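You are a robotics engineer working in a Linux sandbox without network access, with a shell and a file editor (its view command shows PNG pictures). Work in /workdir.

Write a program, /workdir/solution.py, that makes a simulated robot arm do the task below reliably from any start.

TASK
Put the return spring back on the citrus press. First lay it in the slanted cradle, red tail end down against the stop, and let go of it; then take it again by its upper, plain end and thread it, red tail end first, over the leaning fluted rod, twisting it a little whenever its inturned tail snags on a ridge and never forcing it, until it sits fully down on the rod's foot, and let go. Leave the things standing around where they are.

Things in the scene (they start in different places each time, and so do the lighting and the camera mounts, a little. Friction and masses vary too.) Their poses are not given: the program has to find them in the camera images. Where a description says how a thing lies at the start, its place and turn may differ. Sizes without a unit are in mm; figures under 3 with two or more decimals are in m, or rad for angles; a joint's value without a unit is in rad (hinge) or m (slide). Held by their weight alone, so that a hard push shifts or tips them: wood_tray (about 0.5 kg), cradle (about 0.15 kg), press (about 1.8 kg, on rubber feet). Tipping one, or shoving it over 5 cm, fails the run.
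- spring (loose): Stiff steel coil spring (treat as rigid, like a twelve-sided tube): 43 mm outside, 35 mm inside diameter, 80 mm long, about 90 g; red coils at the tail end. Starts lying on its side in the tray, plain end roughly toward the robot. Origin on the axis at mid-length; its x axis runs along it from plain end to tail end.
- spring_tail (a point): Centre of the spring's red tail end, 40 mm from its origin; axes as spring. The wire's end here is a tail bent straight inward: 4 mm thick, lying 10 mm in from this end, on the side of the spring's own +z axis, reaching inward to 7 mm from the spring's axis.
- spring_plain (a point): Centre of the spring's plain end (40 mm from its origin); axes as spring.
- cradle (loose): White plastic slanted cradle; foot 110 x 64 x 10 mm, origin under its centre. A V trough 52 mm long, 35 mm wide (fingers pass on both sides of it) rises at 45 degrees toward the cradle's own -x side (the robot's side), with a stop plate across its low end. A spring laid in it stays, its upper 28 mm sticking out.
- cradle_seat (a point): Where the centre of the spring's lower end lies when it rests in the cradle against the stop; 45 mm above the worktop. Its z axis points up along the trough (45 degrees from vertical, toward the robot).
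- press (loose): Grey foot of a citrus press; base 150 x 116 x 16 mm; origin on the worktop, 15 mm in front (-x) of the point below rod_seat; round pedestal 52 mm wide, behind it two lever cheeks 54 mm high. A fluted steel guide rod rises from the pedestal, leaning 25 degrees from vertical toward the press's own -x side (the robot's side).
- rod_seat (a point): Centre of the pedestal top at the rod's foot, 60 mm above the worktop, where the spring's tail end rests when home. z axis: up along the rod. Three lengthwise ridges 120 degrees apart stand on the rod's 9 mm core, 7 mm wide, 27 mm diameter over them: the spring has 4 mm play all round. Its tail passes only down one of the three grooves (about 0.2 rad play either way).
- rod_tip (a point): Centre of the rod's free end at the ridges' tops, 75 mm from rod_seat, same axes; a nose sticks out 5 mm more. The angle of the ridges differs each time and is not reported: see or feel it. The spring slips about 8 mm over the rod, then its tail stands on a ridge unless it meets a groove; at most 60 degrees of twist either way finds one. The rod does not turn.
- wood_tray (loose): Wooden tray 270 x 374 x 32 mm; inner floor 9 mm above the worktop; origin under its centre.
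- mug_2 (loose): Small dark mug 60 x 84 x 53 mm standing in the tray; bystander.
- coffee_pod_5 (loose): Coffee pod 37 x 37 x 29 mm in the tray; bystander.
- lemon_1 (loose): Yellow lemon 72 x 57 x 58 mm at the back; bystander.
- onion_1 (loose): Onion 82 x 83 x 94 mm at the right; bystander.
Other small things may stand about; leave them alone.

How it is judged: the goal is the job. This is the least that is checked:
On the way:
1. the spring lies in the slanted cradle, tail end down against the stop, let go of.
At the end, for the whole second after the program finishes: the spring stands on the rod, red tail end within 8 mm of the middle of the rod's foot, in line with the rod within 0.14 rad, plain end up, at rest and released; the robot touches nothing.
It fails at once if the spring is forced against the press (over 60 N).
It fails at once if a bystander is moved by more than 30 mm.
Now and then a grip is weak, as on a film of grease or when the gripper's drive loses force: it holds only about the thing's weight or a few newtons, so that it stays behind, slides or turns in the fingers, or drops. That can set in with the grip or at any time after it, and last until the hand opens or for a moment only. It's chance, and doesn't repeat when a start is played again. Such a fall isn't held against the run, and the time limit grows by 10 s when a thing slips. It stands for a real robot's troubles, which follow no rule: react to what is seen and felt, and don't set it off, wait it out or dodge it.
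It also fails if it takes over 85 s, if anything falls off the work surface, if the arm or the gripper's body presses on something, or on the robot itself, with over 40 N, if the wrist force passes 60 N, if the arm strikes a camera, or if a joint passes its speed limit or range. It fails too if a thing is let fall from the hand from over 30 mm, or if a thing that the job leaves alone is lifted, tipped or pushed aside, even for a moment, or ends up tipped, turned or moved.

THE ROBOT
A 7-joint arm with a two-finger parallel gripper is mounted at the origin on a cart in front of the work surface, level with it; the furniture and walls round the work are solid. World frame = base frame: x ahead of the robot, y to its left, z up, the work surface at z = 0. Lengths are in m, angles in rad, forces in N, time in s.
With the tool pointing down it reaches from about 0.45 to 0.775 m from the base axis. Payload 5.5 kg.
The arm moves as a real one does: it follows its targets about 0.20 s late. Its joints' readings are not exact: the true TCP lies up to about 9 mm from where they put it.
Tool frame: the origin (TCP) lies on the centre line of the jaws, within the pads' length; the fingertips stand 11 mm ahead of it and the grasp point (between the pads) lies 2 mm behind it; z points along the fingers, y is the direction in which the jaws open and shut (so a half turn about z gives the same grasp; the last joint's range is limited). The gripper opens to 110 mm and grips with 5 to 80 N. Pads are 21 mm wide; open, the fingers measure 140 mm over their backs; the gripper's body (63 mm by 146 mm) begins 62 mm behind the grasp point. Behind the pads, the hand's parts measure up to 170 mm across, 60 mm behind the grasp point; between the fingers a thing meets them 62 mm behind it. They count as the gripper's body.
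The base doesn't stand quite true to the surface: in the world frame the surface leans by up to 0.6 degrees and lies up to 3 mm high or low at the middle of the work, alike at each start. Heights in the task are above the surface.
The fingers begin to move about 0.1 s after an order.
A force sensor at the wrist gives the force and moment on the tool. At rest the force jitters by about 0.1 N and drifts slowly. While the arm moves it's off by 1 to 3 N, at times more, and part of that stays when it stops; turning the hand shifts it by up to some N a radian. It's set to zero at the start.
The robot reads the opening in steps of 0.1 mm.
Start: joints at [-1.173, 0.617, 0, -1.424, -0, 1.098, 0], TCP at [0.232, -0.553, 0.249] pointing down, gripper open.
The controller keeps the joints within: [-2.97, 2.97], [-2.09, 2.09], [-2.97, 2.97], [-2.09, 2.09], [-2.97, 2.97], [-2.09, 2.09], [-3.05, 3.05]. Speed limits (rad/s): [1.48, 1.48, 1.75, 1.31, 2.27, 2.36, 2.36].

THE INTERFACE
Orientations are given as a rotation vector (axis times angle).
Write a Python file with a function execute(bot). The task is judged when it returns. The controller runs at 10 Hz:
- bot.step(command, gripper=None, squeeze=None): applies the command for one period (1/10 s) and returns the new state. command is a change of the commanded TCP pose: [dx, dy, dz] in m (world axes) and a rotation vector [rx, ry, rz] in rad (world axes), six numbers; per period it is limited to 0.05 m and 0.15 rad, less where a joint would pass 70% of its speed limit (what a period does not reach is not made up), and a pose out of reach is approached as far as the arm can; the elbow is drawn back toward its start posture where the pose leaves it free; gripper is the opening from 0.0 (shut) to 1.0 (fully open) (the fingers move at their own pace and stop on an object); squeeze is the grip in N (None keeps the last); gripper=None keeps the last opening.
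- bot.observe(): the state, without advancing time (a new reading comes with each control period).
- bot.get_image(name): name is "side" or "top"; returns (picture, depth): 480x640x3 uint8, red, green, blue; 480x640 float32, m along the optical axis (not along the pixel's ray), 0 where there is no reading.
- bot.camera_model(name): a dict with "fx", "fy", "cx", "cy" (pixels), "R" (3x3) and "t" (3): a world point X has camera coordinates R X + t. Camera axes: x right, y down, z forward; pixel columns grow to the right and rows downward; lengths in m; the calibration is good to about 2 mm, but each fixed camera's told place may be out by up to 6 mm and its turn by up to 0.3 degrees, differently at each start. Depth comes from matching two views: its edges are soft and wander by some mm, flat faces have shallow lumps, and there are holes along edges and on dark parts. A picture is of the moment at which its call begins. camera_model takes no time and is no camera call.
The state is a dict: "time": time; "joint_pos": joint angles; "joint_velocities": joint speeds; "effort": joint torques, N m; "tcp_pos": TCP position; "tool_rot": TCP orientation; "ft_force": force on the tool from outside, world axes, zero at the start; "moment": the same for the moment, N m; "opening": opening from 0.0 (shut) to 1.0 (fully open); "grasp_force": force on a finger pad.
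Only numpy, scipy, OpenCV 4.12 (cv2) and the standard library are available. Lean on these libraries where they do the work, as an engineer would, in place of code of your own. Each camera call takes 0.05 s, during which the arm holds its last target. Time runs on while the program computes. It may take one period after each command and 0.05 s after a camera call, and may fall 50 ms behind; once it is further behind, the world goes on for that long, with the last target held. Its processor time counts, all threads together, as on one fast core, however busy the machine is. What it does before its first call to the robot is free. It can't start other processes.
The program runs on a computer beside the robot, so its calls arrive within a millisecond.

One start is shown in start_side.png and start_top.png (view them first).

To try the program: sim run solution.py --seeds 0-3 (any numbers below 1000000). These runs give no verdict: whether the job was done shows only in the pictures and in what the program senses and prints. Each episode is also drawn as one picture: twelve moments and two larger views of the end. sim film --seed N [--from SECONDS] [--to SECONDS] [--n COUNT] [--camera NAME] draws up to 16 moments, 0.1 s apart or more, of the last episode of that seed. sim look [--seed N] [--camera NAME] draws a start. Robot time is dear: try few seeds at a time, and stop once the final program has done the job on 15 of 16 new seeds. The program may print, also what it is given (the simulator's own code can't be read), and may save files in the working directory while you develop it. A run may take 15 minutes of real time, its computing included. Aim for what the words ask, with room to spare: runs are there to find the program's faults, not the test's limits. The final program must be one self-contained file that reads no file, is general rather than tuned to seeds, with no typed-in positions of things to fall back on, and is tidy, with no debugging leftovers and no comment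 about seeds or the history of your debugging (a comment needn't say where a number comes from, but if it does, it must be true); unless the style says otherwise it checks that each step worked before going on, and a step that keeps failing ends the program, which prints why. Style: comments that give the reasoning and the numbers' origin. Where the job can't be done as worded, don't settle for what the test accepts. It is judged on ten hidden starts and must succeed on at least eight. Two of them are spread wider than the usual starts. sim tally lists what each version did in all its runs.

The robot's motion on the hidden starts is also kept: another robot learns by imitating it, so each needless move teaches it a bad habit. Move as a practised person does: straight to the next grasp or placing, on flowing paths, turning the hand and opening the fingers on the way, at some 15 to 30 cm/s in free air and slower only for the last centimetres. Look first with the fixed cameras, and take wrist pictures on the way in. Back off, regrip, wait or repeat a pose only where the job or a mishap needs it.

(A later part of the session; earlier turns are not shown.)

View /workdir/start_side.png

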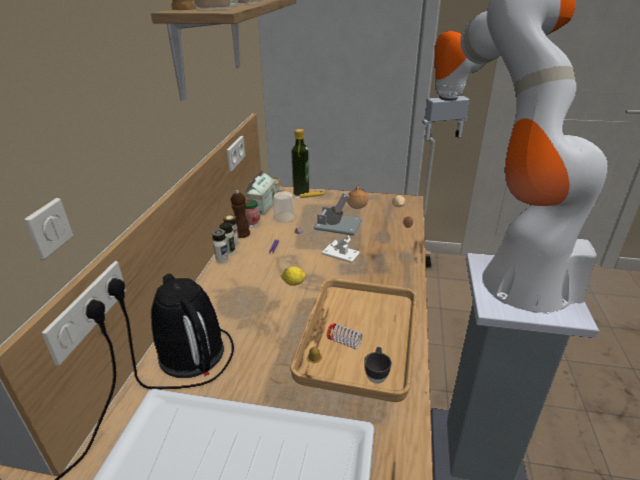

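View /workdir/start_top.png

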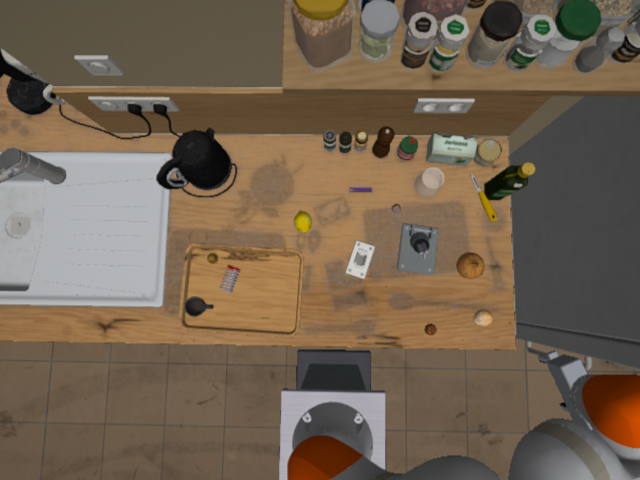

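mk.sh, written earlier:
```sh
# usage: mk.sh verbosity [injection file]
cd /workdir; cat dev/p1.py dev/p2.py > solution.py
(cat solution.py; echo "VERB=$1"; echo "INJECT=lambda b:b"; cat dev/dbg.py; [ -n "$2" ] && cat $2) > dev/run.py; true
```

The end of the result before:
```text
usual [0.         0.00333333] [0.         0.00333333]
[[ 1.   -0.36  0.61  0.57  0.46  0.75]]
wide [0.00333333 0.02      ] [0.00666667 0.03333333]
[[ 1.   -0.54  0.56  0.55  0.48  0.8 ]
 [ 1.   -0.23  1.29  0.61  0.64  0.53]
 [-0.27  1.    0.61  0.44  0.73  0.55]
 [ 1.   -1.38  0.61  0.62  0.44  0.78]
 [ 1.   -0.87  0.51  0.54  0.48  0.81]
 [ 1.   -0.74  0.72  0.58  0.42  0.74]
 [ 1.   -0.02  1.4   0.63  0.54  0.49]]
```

```bash
cd /workdir && cat dev/mk.sh && wc -l solution.py dev/p1.py dev/p2.py && cat dev/p1.py
```

```bash
cd /workdir && cat -n dev/p2.py | sed -n 1,420p
```

```bash
cd /workdir && cat -n dev/p2.py | sed -n '420,$p'; cat dev/dbg.py
```

```text
# usage: mk.sh verbosity [injection file]
cd /workdir; cat dev/p1.py dev/p2.py > solution.py
(cat solution.py; echo "VERB=$1"; echo "INJECT=lambda b:b"; cat dev/dbg.py; [ -n "$2" ] && cat $2) > dev/run.py; true
  1428 solution.py
   649 dev/p1.py
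   779 dev/p2.py
  2856 total
"""Put the return spring back on the citrus press, by way of the slanted cradle.

The cameras' and the arm's errors add up to 10-15 mm and the spring has 4 mm of play,
so everything is measured in one "table frame", made from the top camera and the
worktop. The side camera is aligned to that frame. On the way in to each grasp or
placing, drawings of the hand and the spring are fitted to both cameras' pictures,
which gives the arm's error there and how the spring sits in the fingers. The groove
for the tail is found by feel.

Units are m, rad, N and s. Poses are 4x4 matrices. A spring pose has its origin at
mid-length and x toward the tail end; its y axis is the line along which the jaws
close. The coil's own turn about x ("roll") is kept apart, as only drawing needs it.
"""
from contextlib import suppress
from itertools import product

import cv2
import numpy as np
from scipy.interpolate import BSpline, make_interp_spline
from scipy.ndimage import binary_fill_holes, map_coordinates
from scipy.spatial.transform import Rotation

cv2.setNumThreads(1)    # all threads' time is charged, so more of them gain nothing

# Sizes from the task.
SPRING_HALF, SPRING_RADIUS, WIRE_RADIUS = 0.040, 0.0215, 0.0195   # the last: to mid-wire
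CRADLE_FOOT, PRESS_BASE = (0.110, 0.064, 0.010), (0.150, 0.116, 0.016)
TRAY_FLOOR = 0.009
CRADLE_SLOPE, ROD_SLOPE = np.radians(45), np.radians(65)          # above the horizontal
ROD_LENGTH = 0.075
SNAG_DEPTH = 0.008      # how far the spring is on the rod when its tail meets a ridge
GRASP_BACK = 0.002      # grasp point behind the TCP
FULL_OPENING = 0.110
# Seats from the centres of the bases: heights from the task, x measured in pictures.
CRADLE_SEAT, ROD_SEAT = (0.030, 0.0, 0.045), (0.0055, 0.0, 0.060)
# The hand as the cameras see it, fitted to pictures: centre and half sizes, tool frame.
BODY_CENTRE, BODY_HALF = np.array([0, 0, -0.100]), np.array([0.0237, 0.0725, 0.0347])
FINGER_Z, FINGER_HALF, PAD_THICKNESS = -0.027, np.array([0.0108, 0.006, 0.038]), 0.0022
# Link lengths that reproduce the reported TCP from the reported joints.
SHOULDER_Z, UPPER_ARM, FOREARM, WRIST_TO_TCP = 0.36, 0.42, 0.40, 0.2725

UP = np.array([0.0, 0.0, 1.0])
AREA = (0.33, 0.85, -0.50, 0.50)    # worktop within reach, with a border: x and y limits
MAPPED = (0.33, 0.95, -0.62, 0.62)  # what the hand and wrist may pass over from there


class Failure(Exception):
    """The job cannot go on."""


class Mishap(Exception):
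    """A step did not work; the job goes on from wherever the spring now is."""


class Slip(Mishap):
    """The spring is still held, but has slid or turned in the fingers."""


# --------------------------------------------------------------------------- geometry

def pose(at=(0, 0, 0), turn=(0, 0, 0)):
    T = np.eye(4)
    T[:3, :3], T[:3, 3] = cv2.Rodrigues(np.array(turn, float))[0], at
    return T


def roll(angle):
    return pose(turn=(angle, 0, 0))


def pitch(angle):
    return pose(turn=(0, angle, 0))


def yaw(angle):
    return pose(turn=(0, 0, angle))


def along(distance):
    return pose((distance, 0, 0))


def pivot(point, angle):
    """A pitch about an axis through the point."""
    return pose(point) @ pitch(angle) @ pose(-np.asarray(point))


def apply(T, points):
    return np.asarray(points) @ T[:3, :3].T + T[:3, 3]


def wrap(angle):
    return (angle + np.pi) % (2 * np.pi) - np.pi


def rotvec(R):
    return Rotation.from_matrix(R[:3, :3]).as_rotvec()


def in_area(P, area=AREA):
    return ((P[..., 0] > area[0]) & (P[..., 0] < area[1])
            & (P[..., 1] > area[2]) & (P[..., 1] < area[3]))


def grow(mask, pixels):
    return cv2.dilate(mask.astype(np.uint8), np.ones((2 * pixels + 1,) * 2, np.uint8)) > 0


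def reported_tool(state):
    return pose(state["tcp_pos"], state["tool_rot"])


# ---------------------------------------------------------------------------- cameras

class Camera:
    """A fixed camera, with a picture of the scene without arm and spring (the plate)."""

    def __init__(self, bot, name):
        model = bot.camera_model(name)
        self.name = name
        self.focal = np.array([model["fx"], model["fy"]])
        self.centre = np.array([model["cx"], model["cy"]])
        self.R = np.array(model["R"])
        self.eye = -self.R.T @ model["t"]
        frames = [bot.get_image(name) for _ in range(3)]    # depth jitters by about 3 mm
        depths = np.array([depth for _, depth in frames])
        self.plate = np.mean([image for image, _ in frames], axis=0, dtype=np.float32)
        self.depth = depths.sum(0) / np.maximum((depths > 0).sum(0), 1).astype(np.float32)

    def move(self, T):
        self.eye, self.R = apply(T, self.eye), self.R @ T[:3, :3].T

    def distance(self, P):
        return (P - self.eye) @ self.R[2]

    def project(self, P):
        Q = (P - self.eye) @ self.R.T
        return Q[..., :2] / Q[..., 2:] * self.focal + self.centre

    def rays(self, uv):
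        return (uv - self.centre) / self.focal @ self.R[:2] + self.R[2]

    def cloud(self, depth, corner=(0, 0)):
        uv = np.indices(depth.shape)[::-1].transpose(1, 2, 0) + corner
        return self.eye + self.rays(uv) * depth[..., None]

    def sample(self, image, P, how=cv2.INTER_LINEAR):
        uv = self.project(P).astype(np.float32)
        return cv2.remap(image.astype(np.float32), uv[..., 0], uv[..., 1], how)

    def window(self, P, border):
        """Top left pixel and slices of the picture's part round the points."""
        uv = self.project(P)
        size = np.array(self.depth.shape[::-1])
        low = np.clip(uv.min(0).astype(int) - border, 0, size - 2)
        high = np.clip(uv.max(0).astype(int) + border + 2, low + 2, size)
        return low, np.s_[low[1]:high[1], low[0]:high[0]]

    def outline(self, P, corner, shape):
        """Mask of the points' convex hull in a window."""
        mask = np.zeros(shape, np.uint8)
        uv = np.round(self.project(P) - corner).astype(np.int32)
        return cv2.fillConvexPoly(mask, cv2.convexHull(uv), 1) > 0


def level_cameras(top, side):
    """Move both cameras so that the bare worktop is z = 0 and they agree on it."""
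    P = top.cloud(top.depth)
    z = cv2.medianBlur(P[..., 2].astype(np.float32), 3)
    floor = np.percentile(z[in_area(P) & (abs(z) < 0.03)], 30)
    # The tray's floor is only 9 mm up and would tilt the plane: fill in its rim.
    covered = grow(binary_fill_holes(z > floor + 0.014), 5)
    middle = np.array([(AREA[0] + AREA[1]) / 2, 0, 0])
    for camera in (top, side):
        P = camera.cloud(camera.depth)[::2, ::2]
        P = P[in_area(P) & (abs(P[..., 2]) < 0.03)]
        P = P[top.sample(covered, P[None], cv2.INTER_NEAREST)[0] == 0]
        A = np.c_[P[:, :2] - middle[:2], np.ones(len(P))]
        flat = abs(P[:, 2] - np.median(P[:, 2])) < 0.008
        for _ in range(5):
            plane = np.linalg.lstsq(A[flat], P[flat, 2], rcond=None)[0]
            flat = abs(A @ plane - P[:, 2]) < 0.004
        camera.move(pose(middle, (-plane[1], plane[0], 0)) @ pose(-middle - plane[2] * UP))

    # What is left is a shift and a turn in the plane: match the wood's grain and stains.
    cell = 0.003
    x, y = np.mgrid[AREA[0]:AREA[1]:cell, AREA[2]:AREA[3]:cell]
    grid = np.stack([x, y, 0 * x], -1)
    bare, maps = np.ones(x.shape, bool), []
    for camera in (top, side):
        z = cv2.medianBlur(camera.cloud(camera.depth)[..., 2].astype(np.float32), 5)
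        bare &= abs(camera.sample(z, grid, cv2.INTER_NEAREST)) < 0.005
        maps.append(np.log(camera.sample(camera.plate, grid) + 5) @ np.float32([1, 0.5, -1]))
    bare = ~grow(~grow(bare, 1), 5)
    weight = bare.astype(np.float32)
    share = cv2.GaussianBlur(weight, (0, 0), 8) + 1e-6
    grain = [np.clip(cv2.GaussianBlur(m, (0, 0), 1)
                     - cv2.GaussianBlur(m * weight, (0, 0), 8) / share, -0.15, 0.15)
             for m in maps]
    warp = np.eye(2, 3, dtype=np.float32)
    try:
        for blur in (9, 1):
            _, warp = cv2.findTransformECC(
                grain[0] * grow(bare, 2), grain[1], warp, cv2.MOTION_EUCLIDEAN,
                (cv2.TERM_CRITERIA_COUNT | cv2.TERM_CRITERIA_EPS, 30, 1e-4),
                bare.astype(np.uint8), blur)
    except cv2.error:
        raise Failure("the two cameras' views of the worktop do not match")
    top_to_side = np.eye(4)
    top_to_side[:2, :2], top_to_side[:2, 3] = warp[::-1, 1::-1], warp[::-1, 2] * cell
    side.move(pose(grid[0, 0]) @ np.linalg.inv(top_to_side) @ pose(-grid[0, 0]))


class View:
    """One picture, and the hand's reported pose and opening at that moment."""

    def __init__(self, camera, image, depth, state):
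        self.camera, self.image, self.depth = camera, image, depth
        self.tool, self.gap = reported_tool(state), state["opening"] * FULL_OPENING

    def wrist_mask(self, tool, corner, window):
        """Pixels that show the wrist or the arm in front of the hand."""
        depth = self.depth[window]
        behind_body = (self.camera.cloud(depth, corner) - tool[:3, 3]) @ tool[:3, 2] < -0.147
        return grow((depth > 0) & behind_body & (depth < self.camera.distance(tool[:3, 3])), 2)


def gauss_newton(residuals, x, guess, spread, rounds, extra=None):
    """Robust fit of picture residuals (grey levels), held to a guess of given spread.

    Written out because the cost must be a fixed few evaluations while the arm moves,
    and the robust weights must spare the guess and the optional extra(x) rows.
    Neighbouring pixels err together, so each counts as if its noise were 50 levels.
    """
    x, steps = np.array(x, float), np.minimum(spread, np.where(spread > 0.02, 0.02, 3e-4))
    for _ in range(rounds):
        r = residuals(x)
        J = np.array([(residuals(x + d) - r) for d in np.diag(steps)]).T / steps
        w = 1 / (1 + (r / 20) ** 2) / 50 ** 2
        H = (J.T * w) @ J + np.diag(spread ** -2.0)
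        g = J.T @ (w * r) + (x - guess) / spread ** 2
        for row, miss in extra(x) if extra else ():
            H, g = H + np.outer(row, row), g + row * miss
        # Reweighted steps fall short, hence the factor.
        x -= 1.3 * np.linalg.solve(H, g)
    return x


# ------------------------------------------------------------------- cradle and press

# Each base, and the height of the trough's upper end or the rod's tip over the worktop.
CRADLE, PRESS = (CRADLE_FOOT, 0.062), (PRESS_BASE, 0.128)


def fit_base(view, size, height):
    """Pose of the grey or white base of this size, under a part of this height."""
    top, image = view.camera, np.float32(view.image)
    P = top.cloud(view.depth)
    grey = (image[..., 0] - image[..., 2] < 0.25 * image[..., 0]) & in_area(P)
    z = np.where(view.depth > 0, P[..., 2], 0).astype(np.float32)

    # Coarse: slide the base's outline over a map of what is grey and raised.
    cell = 0.004
    x, y = np.mgrid[AREA[0]:AREA[1]:cell, AREA[2]:AREA[3]:cell]
    grid = np.stack([x, y, 0 * x + size[2]], -1)
    solid = top.sample(grey & (cv2.medianBlur(z, 3) > 0.004), grid)
    tallest = cv2.dilate(top.sample(cv2.medianBlur(z, 3), grid), np.ones((23, 23), np.uint8))
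    a, b = np.mgrid[-28:29, -28:29] * cell
    best = (-np.inf,)
    for angle in np.radians(np.arange(-60, 61, 6)):     # both lean toward the robot
        out = np.maximum(abs(a * np.cos(angle) + b * np.sin(angle)) - size[0] / 2,
                         abs(b * np.cos(angle) - a * np.sin(angle)) - size[1] / 2)
        inside, around = (out < 0) & (out > -0.016), (out > 0) & (out < 0.012)
        score = cv2.filter2D(solid, -1, inside / inside.sum() - around / around.sum())
        score[abs(tallest - height) > 0.03] = 0
        i = np.unravel_index(score.argmax(), score.shape)
        best = max(best, (score[i], x[i], y[i], angle))
    if best[0] < 0.5:
        return None

    # Fine: red minus blue is high on wood and about nil on any shade of grey, so its
    # mean across an edge tells where the edge lies, to a fraction of a pixel.
    warmth = image[..., 0] - image[..., 2]
    T = pose((*best[1:3], 0), (0, 0, best[3]))
    across = np.linspace(-0.009, 0.009, 19)
    for _ in range(4):
        rows, offsets = [], []
        for quarter in range(4):
            half, run = size[quarter % 2] / 2, size[1 - quarter % 2] / 2
            edge = T @ yaw(quarter * np.pi / 2) @ along(half)
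            flank_seen = (top.eye - edge[:3, 3]) @ edge[:3, 0] > 0
            t = np.arange(0.01 - run, run - 0.009, 0.003)
            points = np.stack(np.broadcast_arrays(
                across, t[:, None], 0.002 if flank_seen else size[2]), -1)
            uv = top.project(apply(edge, points))
            profile = map_coordinates(warmth, [uv[..., 1], uv[..., 0]], order=1)
            inner, outer = profile[:, :3].mean(1), profile[:, -3:].mean(1)
            clear = outer - inner > 20
            wood = (profile.mean(1) - inner)[clear] / (outer - inner)[clear]
            offsets += list((0.5 - wood) * 0.019)
            rows += [(*edge[:2, 0], -s, 1) for s in t[clear]]   # x, y, turn, common growth
        if len(rows) < 30:
            return None
        A, offsets, w = np.array(rows), np.array(offsets), np.ones(len(rows))
        for _ in range(4):
            change = np.linalg.lstsq(A * w[:, None], offsets * w, rcond=None)[0]
            w = 1 / np.sqrt(1 + ((A @ change - offsets) / 0.0006) ** 2)
        T = pose((*change[:2], 0)) @ T @ yaw(change[2])
    return T


# --------------------------------------------------------------------------- the hand

CORNERS = np.array([(x, y, z) for x in (-1, 1) for y in (-1, 1) for z in (-1, 1)])


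def hand_boxes(gap):
    """Centre and half sizes of the two fingers and the body."""
    y = gap / 2 + PAD_THICKNESS + FINGER_HALF[1]
    return [(np.array([0, -y, FINGER_Z]), FINGER_HALF), (np.array([0, y, FINGER_Z]), FINGER_HALF),
            (BODY_CENTRE, BODY_HALF)]


def hand_mask(view, tool, corner, shape):
    return np.any([view.camera.outline(apply(tool, centre + CORNERS * half), corner, shape)
                   for centre, half in hand_boxes(view.gap)], axis=0)


class HandPatch:
    """The pixels on and round the hand in one view, to compare with a drawing of it."""

    def __init__(self, view, error, border):
        camera = self.camera = view.camera
        self.tool = view.tool
        tool = pose(error) @ view.tool
        boxes = hand_boxes(view.gap)
        corner, window = camera.window(
            apply(tool, np.vstack([c + CORNERS * h for c, h in boxes])), border)
        mask = hand_mask(view, tool, corner, view.depth[window].shape)
        free = ~view.wrist_mask(tool, corner, window)
        used = grow(mask, border) & free
        self.uv = (np.argwhere(used)[:, ::-1] + corner).astype(np.float32)
< truncated lines 350-380 >
... _ in range(2):
            colours = np.linalg.solve(weighted @ cover.T + 0.01 * np.eye(6), weighted @ own + 1.3)
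            misfit = own - cover.T @ np.float32(colours)
            weighted = cover / (1 + np.einsum("ij,ij->i", misfit, misfit) / 300)
        return misfit.ravel()

    def depth_rows(self, error, reach=0.008):
        """Per face of the body, how far the depth readings lie from it, over their error."""
        local = (self.points - self.tool[:3, 3] - error) @ self.tool[:3, :3] - BODY_CENTRE
        sight = (self.eye - BODY_CENTRE) / np.linalg.norm(self.eye - BODY_CENTRE)
        for axis in np.flatnonzero(abs(sight) > 0.3):
            miss = np.sign(sight[axis]) * BODY_HALF[axis] - local[:, axis]
            inner = np.delete(abs(local) < BODY_HALF - 0.008, axis, axis=1).all(1)
            on_face = inner & (abs(miss) < reach)
            if on_face.sum() >= 25:
                yield self.tool[:3, axis] / 0.002, np.median(miss[on_face]) / 0.002


def fit_hand(views, error, spread):
    """The hand's place in the table frame minus its reported place."""
    guess, spread = error, np.full(3, spread)
    if spread[0] > 0.005:
        # A first sighting may be 6 pixels out, too far for edges. Depth brings it near,
        # except across the side camera's view, where a few places are tried.
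        patches = [HandPatch(view, error, 7) for view in views]
        for reach in (0.025, 0.012):
            rows = [row for p in patches for row in p.depth_rows(error, reach)]
            A = np.array([row for row, _ in rows] + list(np.diag(1 / spread)))
            miss = np.r_[[miss for _, miss in rows], (error - guess) / spread]
            error = error - np.linalg.lstsq(A, miss, rcond=None)[0]
        error = min((error + (dx, 0, 0) for dx in np.arange(-0.012, 0.0121, 0.004)), key=lambda e: sum(
            np.log1p((p.colour_misfit(e) / 20) ** 2).sum() for p in patches))
    for rounds in (3, 2):
        patches = [HandPatch(view, error, 3) for view in views]
        error = gauss_newton(lambda e: np.concatenate([p.colour_misfit(e) for p in patches]),
                             error, guess, spread, rounds,
                             lambda e: [row for p in patches for row in p.depth_rows(e)])
    if not any(True for p in patches for _ in p.depth_rows(error)):
        raise Failure("the cameras do not find the hand where the arm reports it")
    return error


# ------------------------------------------------------------------------- the spring

def wire_model():
    """Ends and redness of short pieces of the wire; turns and pitches fitted to pictures."""
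    turns = np.linspace(-7.19, 2.03, 200)
    x = np.interp(turns, (-7.19, -5.88, 0.93, 2.03), (-0.038, -0.0325, 0.0335, 0.038))
    coil = np.c_[x, -WIRE_RADIUS * np.sin(2 * np.pi * turns), WIRE_RADIUS * np.cos(2 * np.pi * turns)]
    tail = np.linspace((0.030, 0, 0.007), (0.030, 0, WIRE_RADIUS), 4)
    return (np.vstack([coil[:-1], tail[:-1]]), np.vstack([coil[1:], tail[1:]]),
            np.r_[turns[1:] > 0.62, np.ones(3)])


WIRE_FROM, WIRE_TO, WIRE_RED = wire_model()
SPRING_HULL = np.array([(x, SPRING_RADIUS * np.cos(a), SPRING_RADIUS * np.sin(a))
                        for x in (-SPRING_HALF, 0, SPRING_HALF) for a in np.arange(12) * np.pi / 6])
# Brightness, red-green and yellow-blue. Brightness counts less: steel glints.
CHANNELS = np.float32([(0.2, 0.2, 0.2), (0.7, -0.7, 0), (0.4, 0.4, -0.8)]).T
RED, STEEL = np.float32([98, 10, 9]) @ CHANNELS, np.float32([111, 111, 116]) @ CHANNELS


class SpringPatch:
    """The pixels round some points in one view, to compare with a drawing of the spring."""

    def __init__(self, view, error, points, border, held_by=None):
        camera = self.camera = view.camera
        # A held spring has moved with the hand between the pose `held_by` and this view.
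        self.carried = np.eye(4) if held_by is None else (
            pose(error) @ view.tool @ np.linalg.inv(held_by))
        points = apply(self.carried, points)
        self.corner, window = camera.window(points, border)
        self.image, self.plate = view.image[window] @ CHANNELS, camera.plate[window] @ CHANNELS
        tool, nearest = pose(error) @ view.tool, camera.distance(points).min()
        hidden = grow(hand_mask(view, tool, self.corner, self.image.shape[:2]), 1)
        hidden |= grow((view.depth[window] > 0) & (view.depth[window] < nearest - 0.03), 2)
        self.used = ~hidden
        self.light = 1.25 if camera.name == "side" else 1.0     # measured with the wire model

    def draw(self, T, light=1.0, paint=WIRE_RED, blur=0.6):
        camera, T = self.camera, self.carried @ T
        a, b = camera.project(apply(T, WIRE_FROM)), camera.project(apply(T, WIRE_TO))
        scale = camera.focal[0] / camera.distance(T[:3, 3])
        # A piece seen end-on still covers a little. 3.4 mm is the wire's apparent width.
        area = (0.85 * np.linalg.norm(a - b, axis=1) + 0.0008 * scale) * 0.0034 * scale
        u, v = ((a + b) / 2 - self.corner).T
        rows, columns = (np.exp(-np.minimum(
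            np.float32((np.arange(n) - c[:, None]) / blur) ** 2 / 2, 20))
            for n, c in zip(self.used.shape, (v, u)))
        eye = ((camera.eye - T[:3, 3]) @ T[:3, :3])[1:]
        facing = WIRE_FROM[:, 1:] @ eye / np.linalg.norm(eye) / WIRE_RADIUS
        front = np.clip(2.5 * facing + 0.5, 0, 1)
        shade = (0.62 + 0.54 * abs(facing)) * light * self.light    # flanks are darker
        picture = self.plate
        for layer in (1 - front, front):
            ink = layer * area / (2 * np.pi * blur ** 2) * np.array(
                [np.ones_like(shade), shade * paint, shade * (1 - paint)])
            cover, red, steel = ((rows.T * np.float32(ink)[:, None]) @ columns)[..., None]
            picture = picture + (red * RED + steel * STEEL - cover * picture) / np.maximum(cover, 1)
        return picture

    def misfit(self, T, light=1.0, soften=0):
        difference = (self.image - self.draw(T, light)) * self.used[..., None]
        if soften:      # smears out the single coils, which would trap a rough guess
            difference = cv2.GaussianBlur(difference, (0, 0), soften)
        return difference[self.used].ravel()

    def evidence(self, T, light=1.0, rival=None):
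        """How much better the drawing suits the picture than the plate (or a rival drawing)
        does, and how much better it would if it were exact; as sums of squares."""
        rival = self.plate if rival is None else rival
        drawn, seen = (cv2.GaussianBlur((p - rival) * self.used[..., None], (0, 0), 1)
                       for p in (self.draw(T, light), self.image))
        return np.array([(seen ** 2 - (seen - drawn) ** 2).sum(), (drawn ** 2).sum()])


class Sighting:
    """A spring pose refined in the views, from a guess of given spread.

    The spread is x, y, z, roll, pitch and yaw in the guess's own axes. `gain` ranks
    sightings in the same views; `match` is near 1 for a true one, near -1 for none.
    """

    def __init__(self, views, error, guess, coil_roll, spread, held_by=None):
        patches = [SpringPatch(view, error, apply(guess, SPRING_HULL), 5, held_by) for view in views]
        patches = [p for p in patches if p.used.sum() > 100]
        self.pose, self.roll, self.gain, self.match = guess, coil_roll, 0.0, -1.0
        if not patches:
            return

        def placed(x):
            return guess @ pose(x[:3], (0, x[4], x[5]))

        x = start = np.array([0, 0, 0, coil_roll, 0, 0, 1.0])
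        for soften, rounds in ((1.5, 2), (0, 2)):
            x = gauss_newton(lambda x: np.concatenate(
                [p.misfit(placed(x) @ roll(x[3]), x[6], soften) for p in patches]),
                x, start, np.r_[spread, 0.2], rounds)
        self.pose, self.roll = placed(x), x[3]
        T, light = self.pose @ roll(self.roll), x[6]
        self.gain, exact = sum(p.evidence(T, light) for p in patches)
        # The coils alone would also suit a spring the wrong way round: look for the red.
        red, exact_red = sum(p.evidence(T, light, p.draw(T, light, 0)) for p in patches)
        self.match = min(self.gain / (exact + 1000), red / (exact_red + 1000) + 0.5)


def likeliest(views, error, guesses, coil_roll, held_by=None):
    """Rough guesses of the spring's pose, in the order of how well they suit the views."""
    points = np.vstack([apply(T, SPRING_HULL) for T in guesses])
    patches = [SpringPatch(view, error, points, 4, held_by) for view in views]
    patches = [p for p in patches if p.used.sum() > 100]
    turn = roll(coil_roll)
    return sorted(guesses, key=lambda T: -sum(p.evidence(T @ turn)[0] for p in patches))


def best_sighting(views, error, guesses, spread):
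    """The best of several rough guesses, whatever the coil's roll."""
    best = max((Sighting(views, error, T, 0.0, spread)
                for T in likeliest(views, error, guesses, 0.0)[:2]), key=lambda s: s.gain)
    return max((Sighting(views, error, best.pose, best.roll + turn, spread)
                for turn in np.arange(3) * 2 * np.pi / 3), key=lambda s: s.gain)


TRUE_MATCH = 0.0     # half of the drawing is found in the picture
# Spreads for a Sighting: on a floor, as gripped or cradled, moved between the pads, on the
# rod, and free.
LYING = np.array([0.008, 0.008, 0.001, 1.0, 0.005, 0.2])
HELD = np.array([0.003, 0.001, 0.003, 0.3, 0.025, 0.005])
SLIPPED = np.array([0.006, 0.001, 0.006, 0.3, 0.15, 0.005])
ON_ROD = np.array([0.005, 0.002, 0.002, 1.0, 0.04, 0.04])
LOOSE = np.array([0.005, 0.005, 0.005, 1.0, 0.15, 0.15])


FROM_RED = along(0.005 - SPRING_HALF)     # from the middle of the red coils to the origin


def best_of(sightings):
    return max((s for s in sightings if s.match > TRUE_MATCH), key=lambda s: s.gain, default=None)


def red_spots(view):
    """For each red spot that is not on the plate, its place as a function of its height."""
    camera, image = view.camera, np.float32(view.image)
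    red, green, blue = np.moveaxis(image, -1, 0)
    mask = (red > 1.7 * green + 10) & (green < 2 * blue + 10)   # the arm's orange has no blue
    mask &= abs(image - camera.plate).sum(2) > 40
    mask &= (view.depth == 0) | (camera.cloud(view.depth)[..., 2] < 0.15)
    _, _, stats, centres = cv2.connectedComponentsWithStats(np.uint8(grow(mask, 1)))
    area = stats[:, cv2.CC_STAT_AREA]
    spots = [lambda z, ray=ray: camera.eye + ray * (z - camera.eye[2]) / ray[2]
             for ray in camera.rays(centres[(area > 25) & (area < 600)])]
    return [spot for spot in spots if in_area(spot(0.03))]


def lying_guesses(spot, floor):
    return [pose(spot(floor + SPRING_RADIUS)) @ yaw(a) @ FROM_RED for a in np.arange(24) * np.pi / 12]


class Scene:
    """What stands on the worktop, from the pictures taken before the arm moves in."""

    CELL = 0.005

    def __init__(self, bot):
        self.top, self.side = self.cameras = Camera(bot, "top"), Camera(bot, "side")
        level_cameras(self.top, self.side)
        view = View(self.top, self.top.plate, self.top.depth, bot.observe())
        self.cradle, self.press = fit_base(view, *CRADLE), fit_base(view, *PRESS)
        if self.cradle is None or self.press is None:
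            raise Failure("cannot find the " + ("cradle" if self.cradle is None else "press"))

        # No picture is without the spring yet; a wide median stands in for one.
        self.top.plate = np.float32(cv2.medianBlur(np.uint8(view.image), 41))
        self.spring = best_of([best_sighting([view], np.zeros(3), lying_guesses(spot, TRAY_FLOOR), LYING)
                               for spot in red_spots(view)])
        self.top.plate = view.image
        if self.spring is None:
            raise Failure("cannot find the spring in the tray")
        hull = apply(self.spring.pose, SPRING_HULL)
        for camera in self.cameras:
            mask = grow(camera.outline(hull, 0, camera.depth.shape), 4)
            filled = cv2.inpaint(np.uint8(camera.plate), np.uint8(mask), 3, cv2.INPAINT_TELEA)
            camera.plate[mask], camera.depth[mask] = filled[mask], 0
        self.map_heights()

    @property
    def in_cradle(self):
        return self.cradle @ pose(CRADLE_SEAT) @ pitch(CRADLE_SLOPE) @ along(-SPRING_HALF)

    @property
    def on_rod(self):
        return self.press @ pose(ROD_SEAT) @ pitch(ROD_SLOPE) @ along(-SPRING_HALF)

    def cells(self, P):
        index = ((P[..., :2] - MAPPED[::2]) / self.CELL).astype(int)
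        return tuple(np.moveaxis(np.clip(index, 0, np.array(self.heights.shape) - 1), -1, 0))

    def map_heights(self):
        top = self.top
        self.heights = np.zeros((round((MAPPED[1] - MAPPED[0]) / self.CELL),
                                 round((MAPPED[3] - MAPPED[2]) / self.CELL)), np.float32)
        P = top.cloud(cv2.medianBlur(top.depth, 3))
        # Depth rounds off edges, so the bases and the rod are entered from their known shapes.
        slab = np.mgrid[-0.5:0.5:40j, -0.5:0.5:40j, 1:2].reshape(3, -1).T
        P = np.vstack([P[in_area(P, MAPPED) & (P[..., 2] < 0.4)],
                       apply(self.cradle, slab * CRADLE_FOOT), apply(self.press, slab * PRESS_BASE),
                       *(apply(self.on_rod, SPRING_HULL * (s, 0.65, 0.65)) for s in np.arange(0.2, 1.1, 0.2))])
        np.maximum.at(self.heights, self.cells(P), P[:, 2])
        # Other things' edges are soft by some mm, so what is tall is widened by a cell.
        tall = cv2.dilate(self.heights * (self.heights > 0.02), np.ones((3, 3), np.uint8))
        self.heights = np.maximum(self.heights, tall)
        self.padded = cv2.dilate(self.heights, np.ones((7, 7), np.uint8))    # to 2 cm

    def clearance(self, tools, points, padded=False):
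        """Least height of the points, carried through the tool poses, above what stands."""
        P = np.array([apply(T, points) for T in tools])
        return (P[..., 2] - (self.padded if padded else self.heights)[self.cells(P)]).min()

    def search_rod(self, views, error):
        places = [self.on_rod @ along(-s) for s in np.arange(0, ROD_LENGTH, 0.007)]
        return best_sighting(views, error, places, ON_ROD)

    def search(self, views, error):
        """Look for a fallen spring at every new red spot in the top view.

        It may lie, stand on end, or be propped up. The side view tells its height.
        """
        found = []
        for spot in red_spots(views[0]):
            outward = yaw(np.arctan2(*spot(0)[1::-1]))
            lying = [T for floor in (0.003, 0.013) for T in lying_guesses(spot, floor)]
            upright = [pose(spot(z)) @ outward @ pitch(slope) @ FROM_RED
                       for z, slope in ((0.010, np.pi / 2), (0.080, -np.pi / 2))]
            propped = [pose(spot(z)) @ yaw(a) @ pitch(slope) @ FROM_RED
                       for z, slope in ((0.027, 0.4), (0.052, -0.4)) for a in np.arange(16) * np.pi / 8]
            found += [best_sighting(views, error, guesses, LOOSE) for guesses in (lying, upright, propped)]
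        return best_of(found)
```

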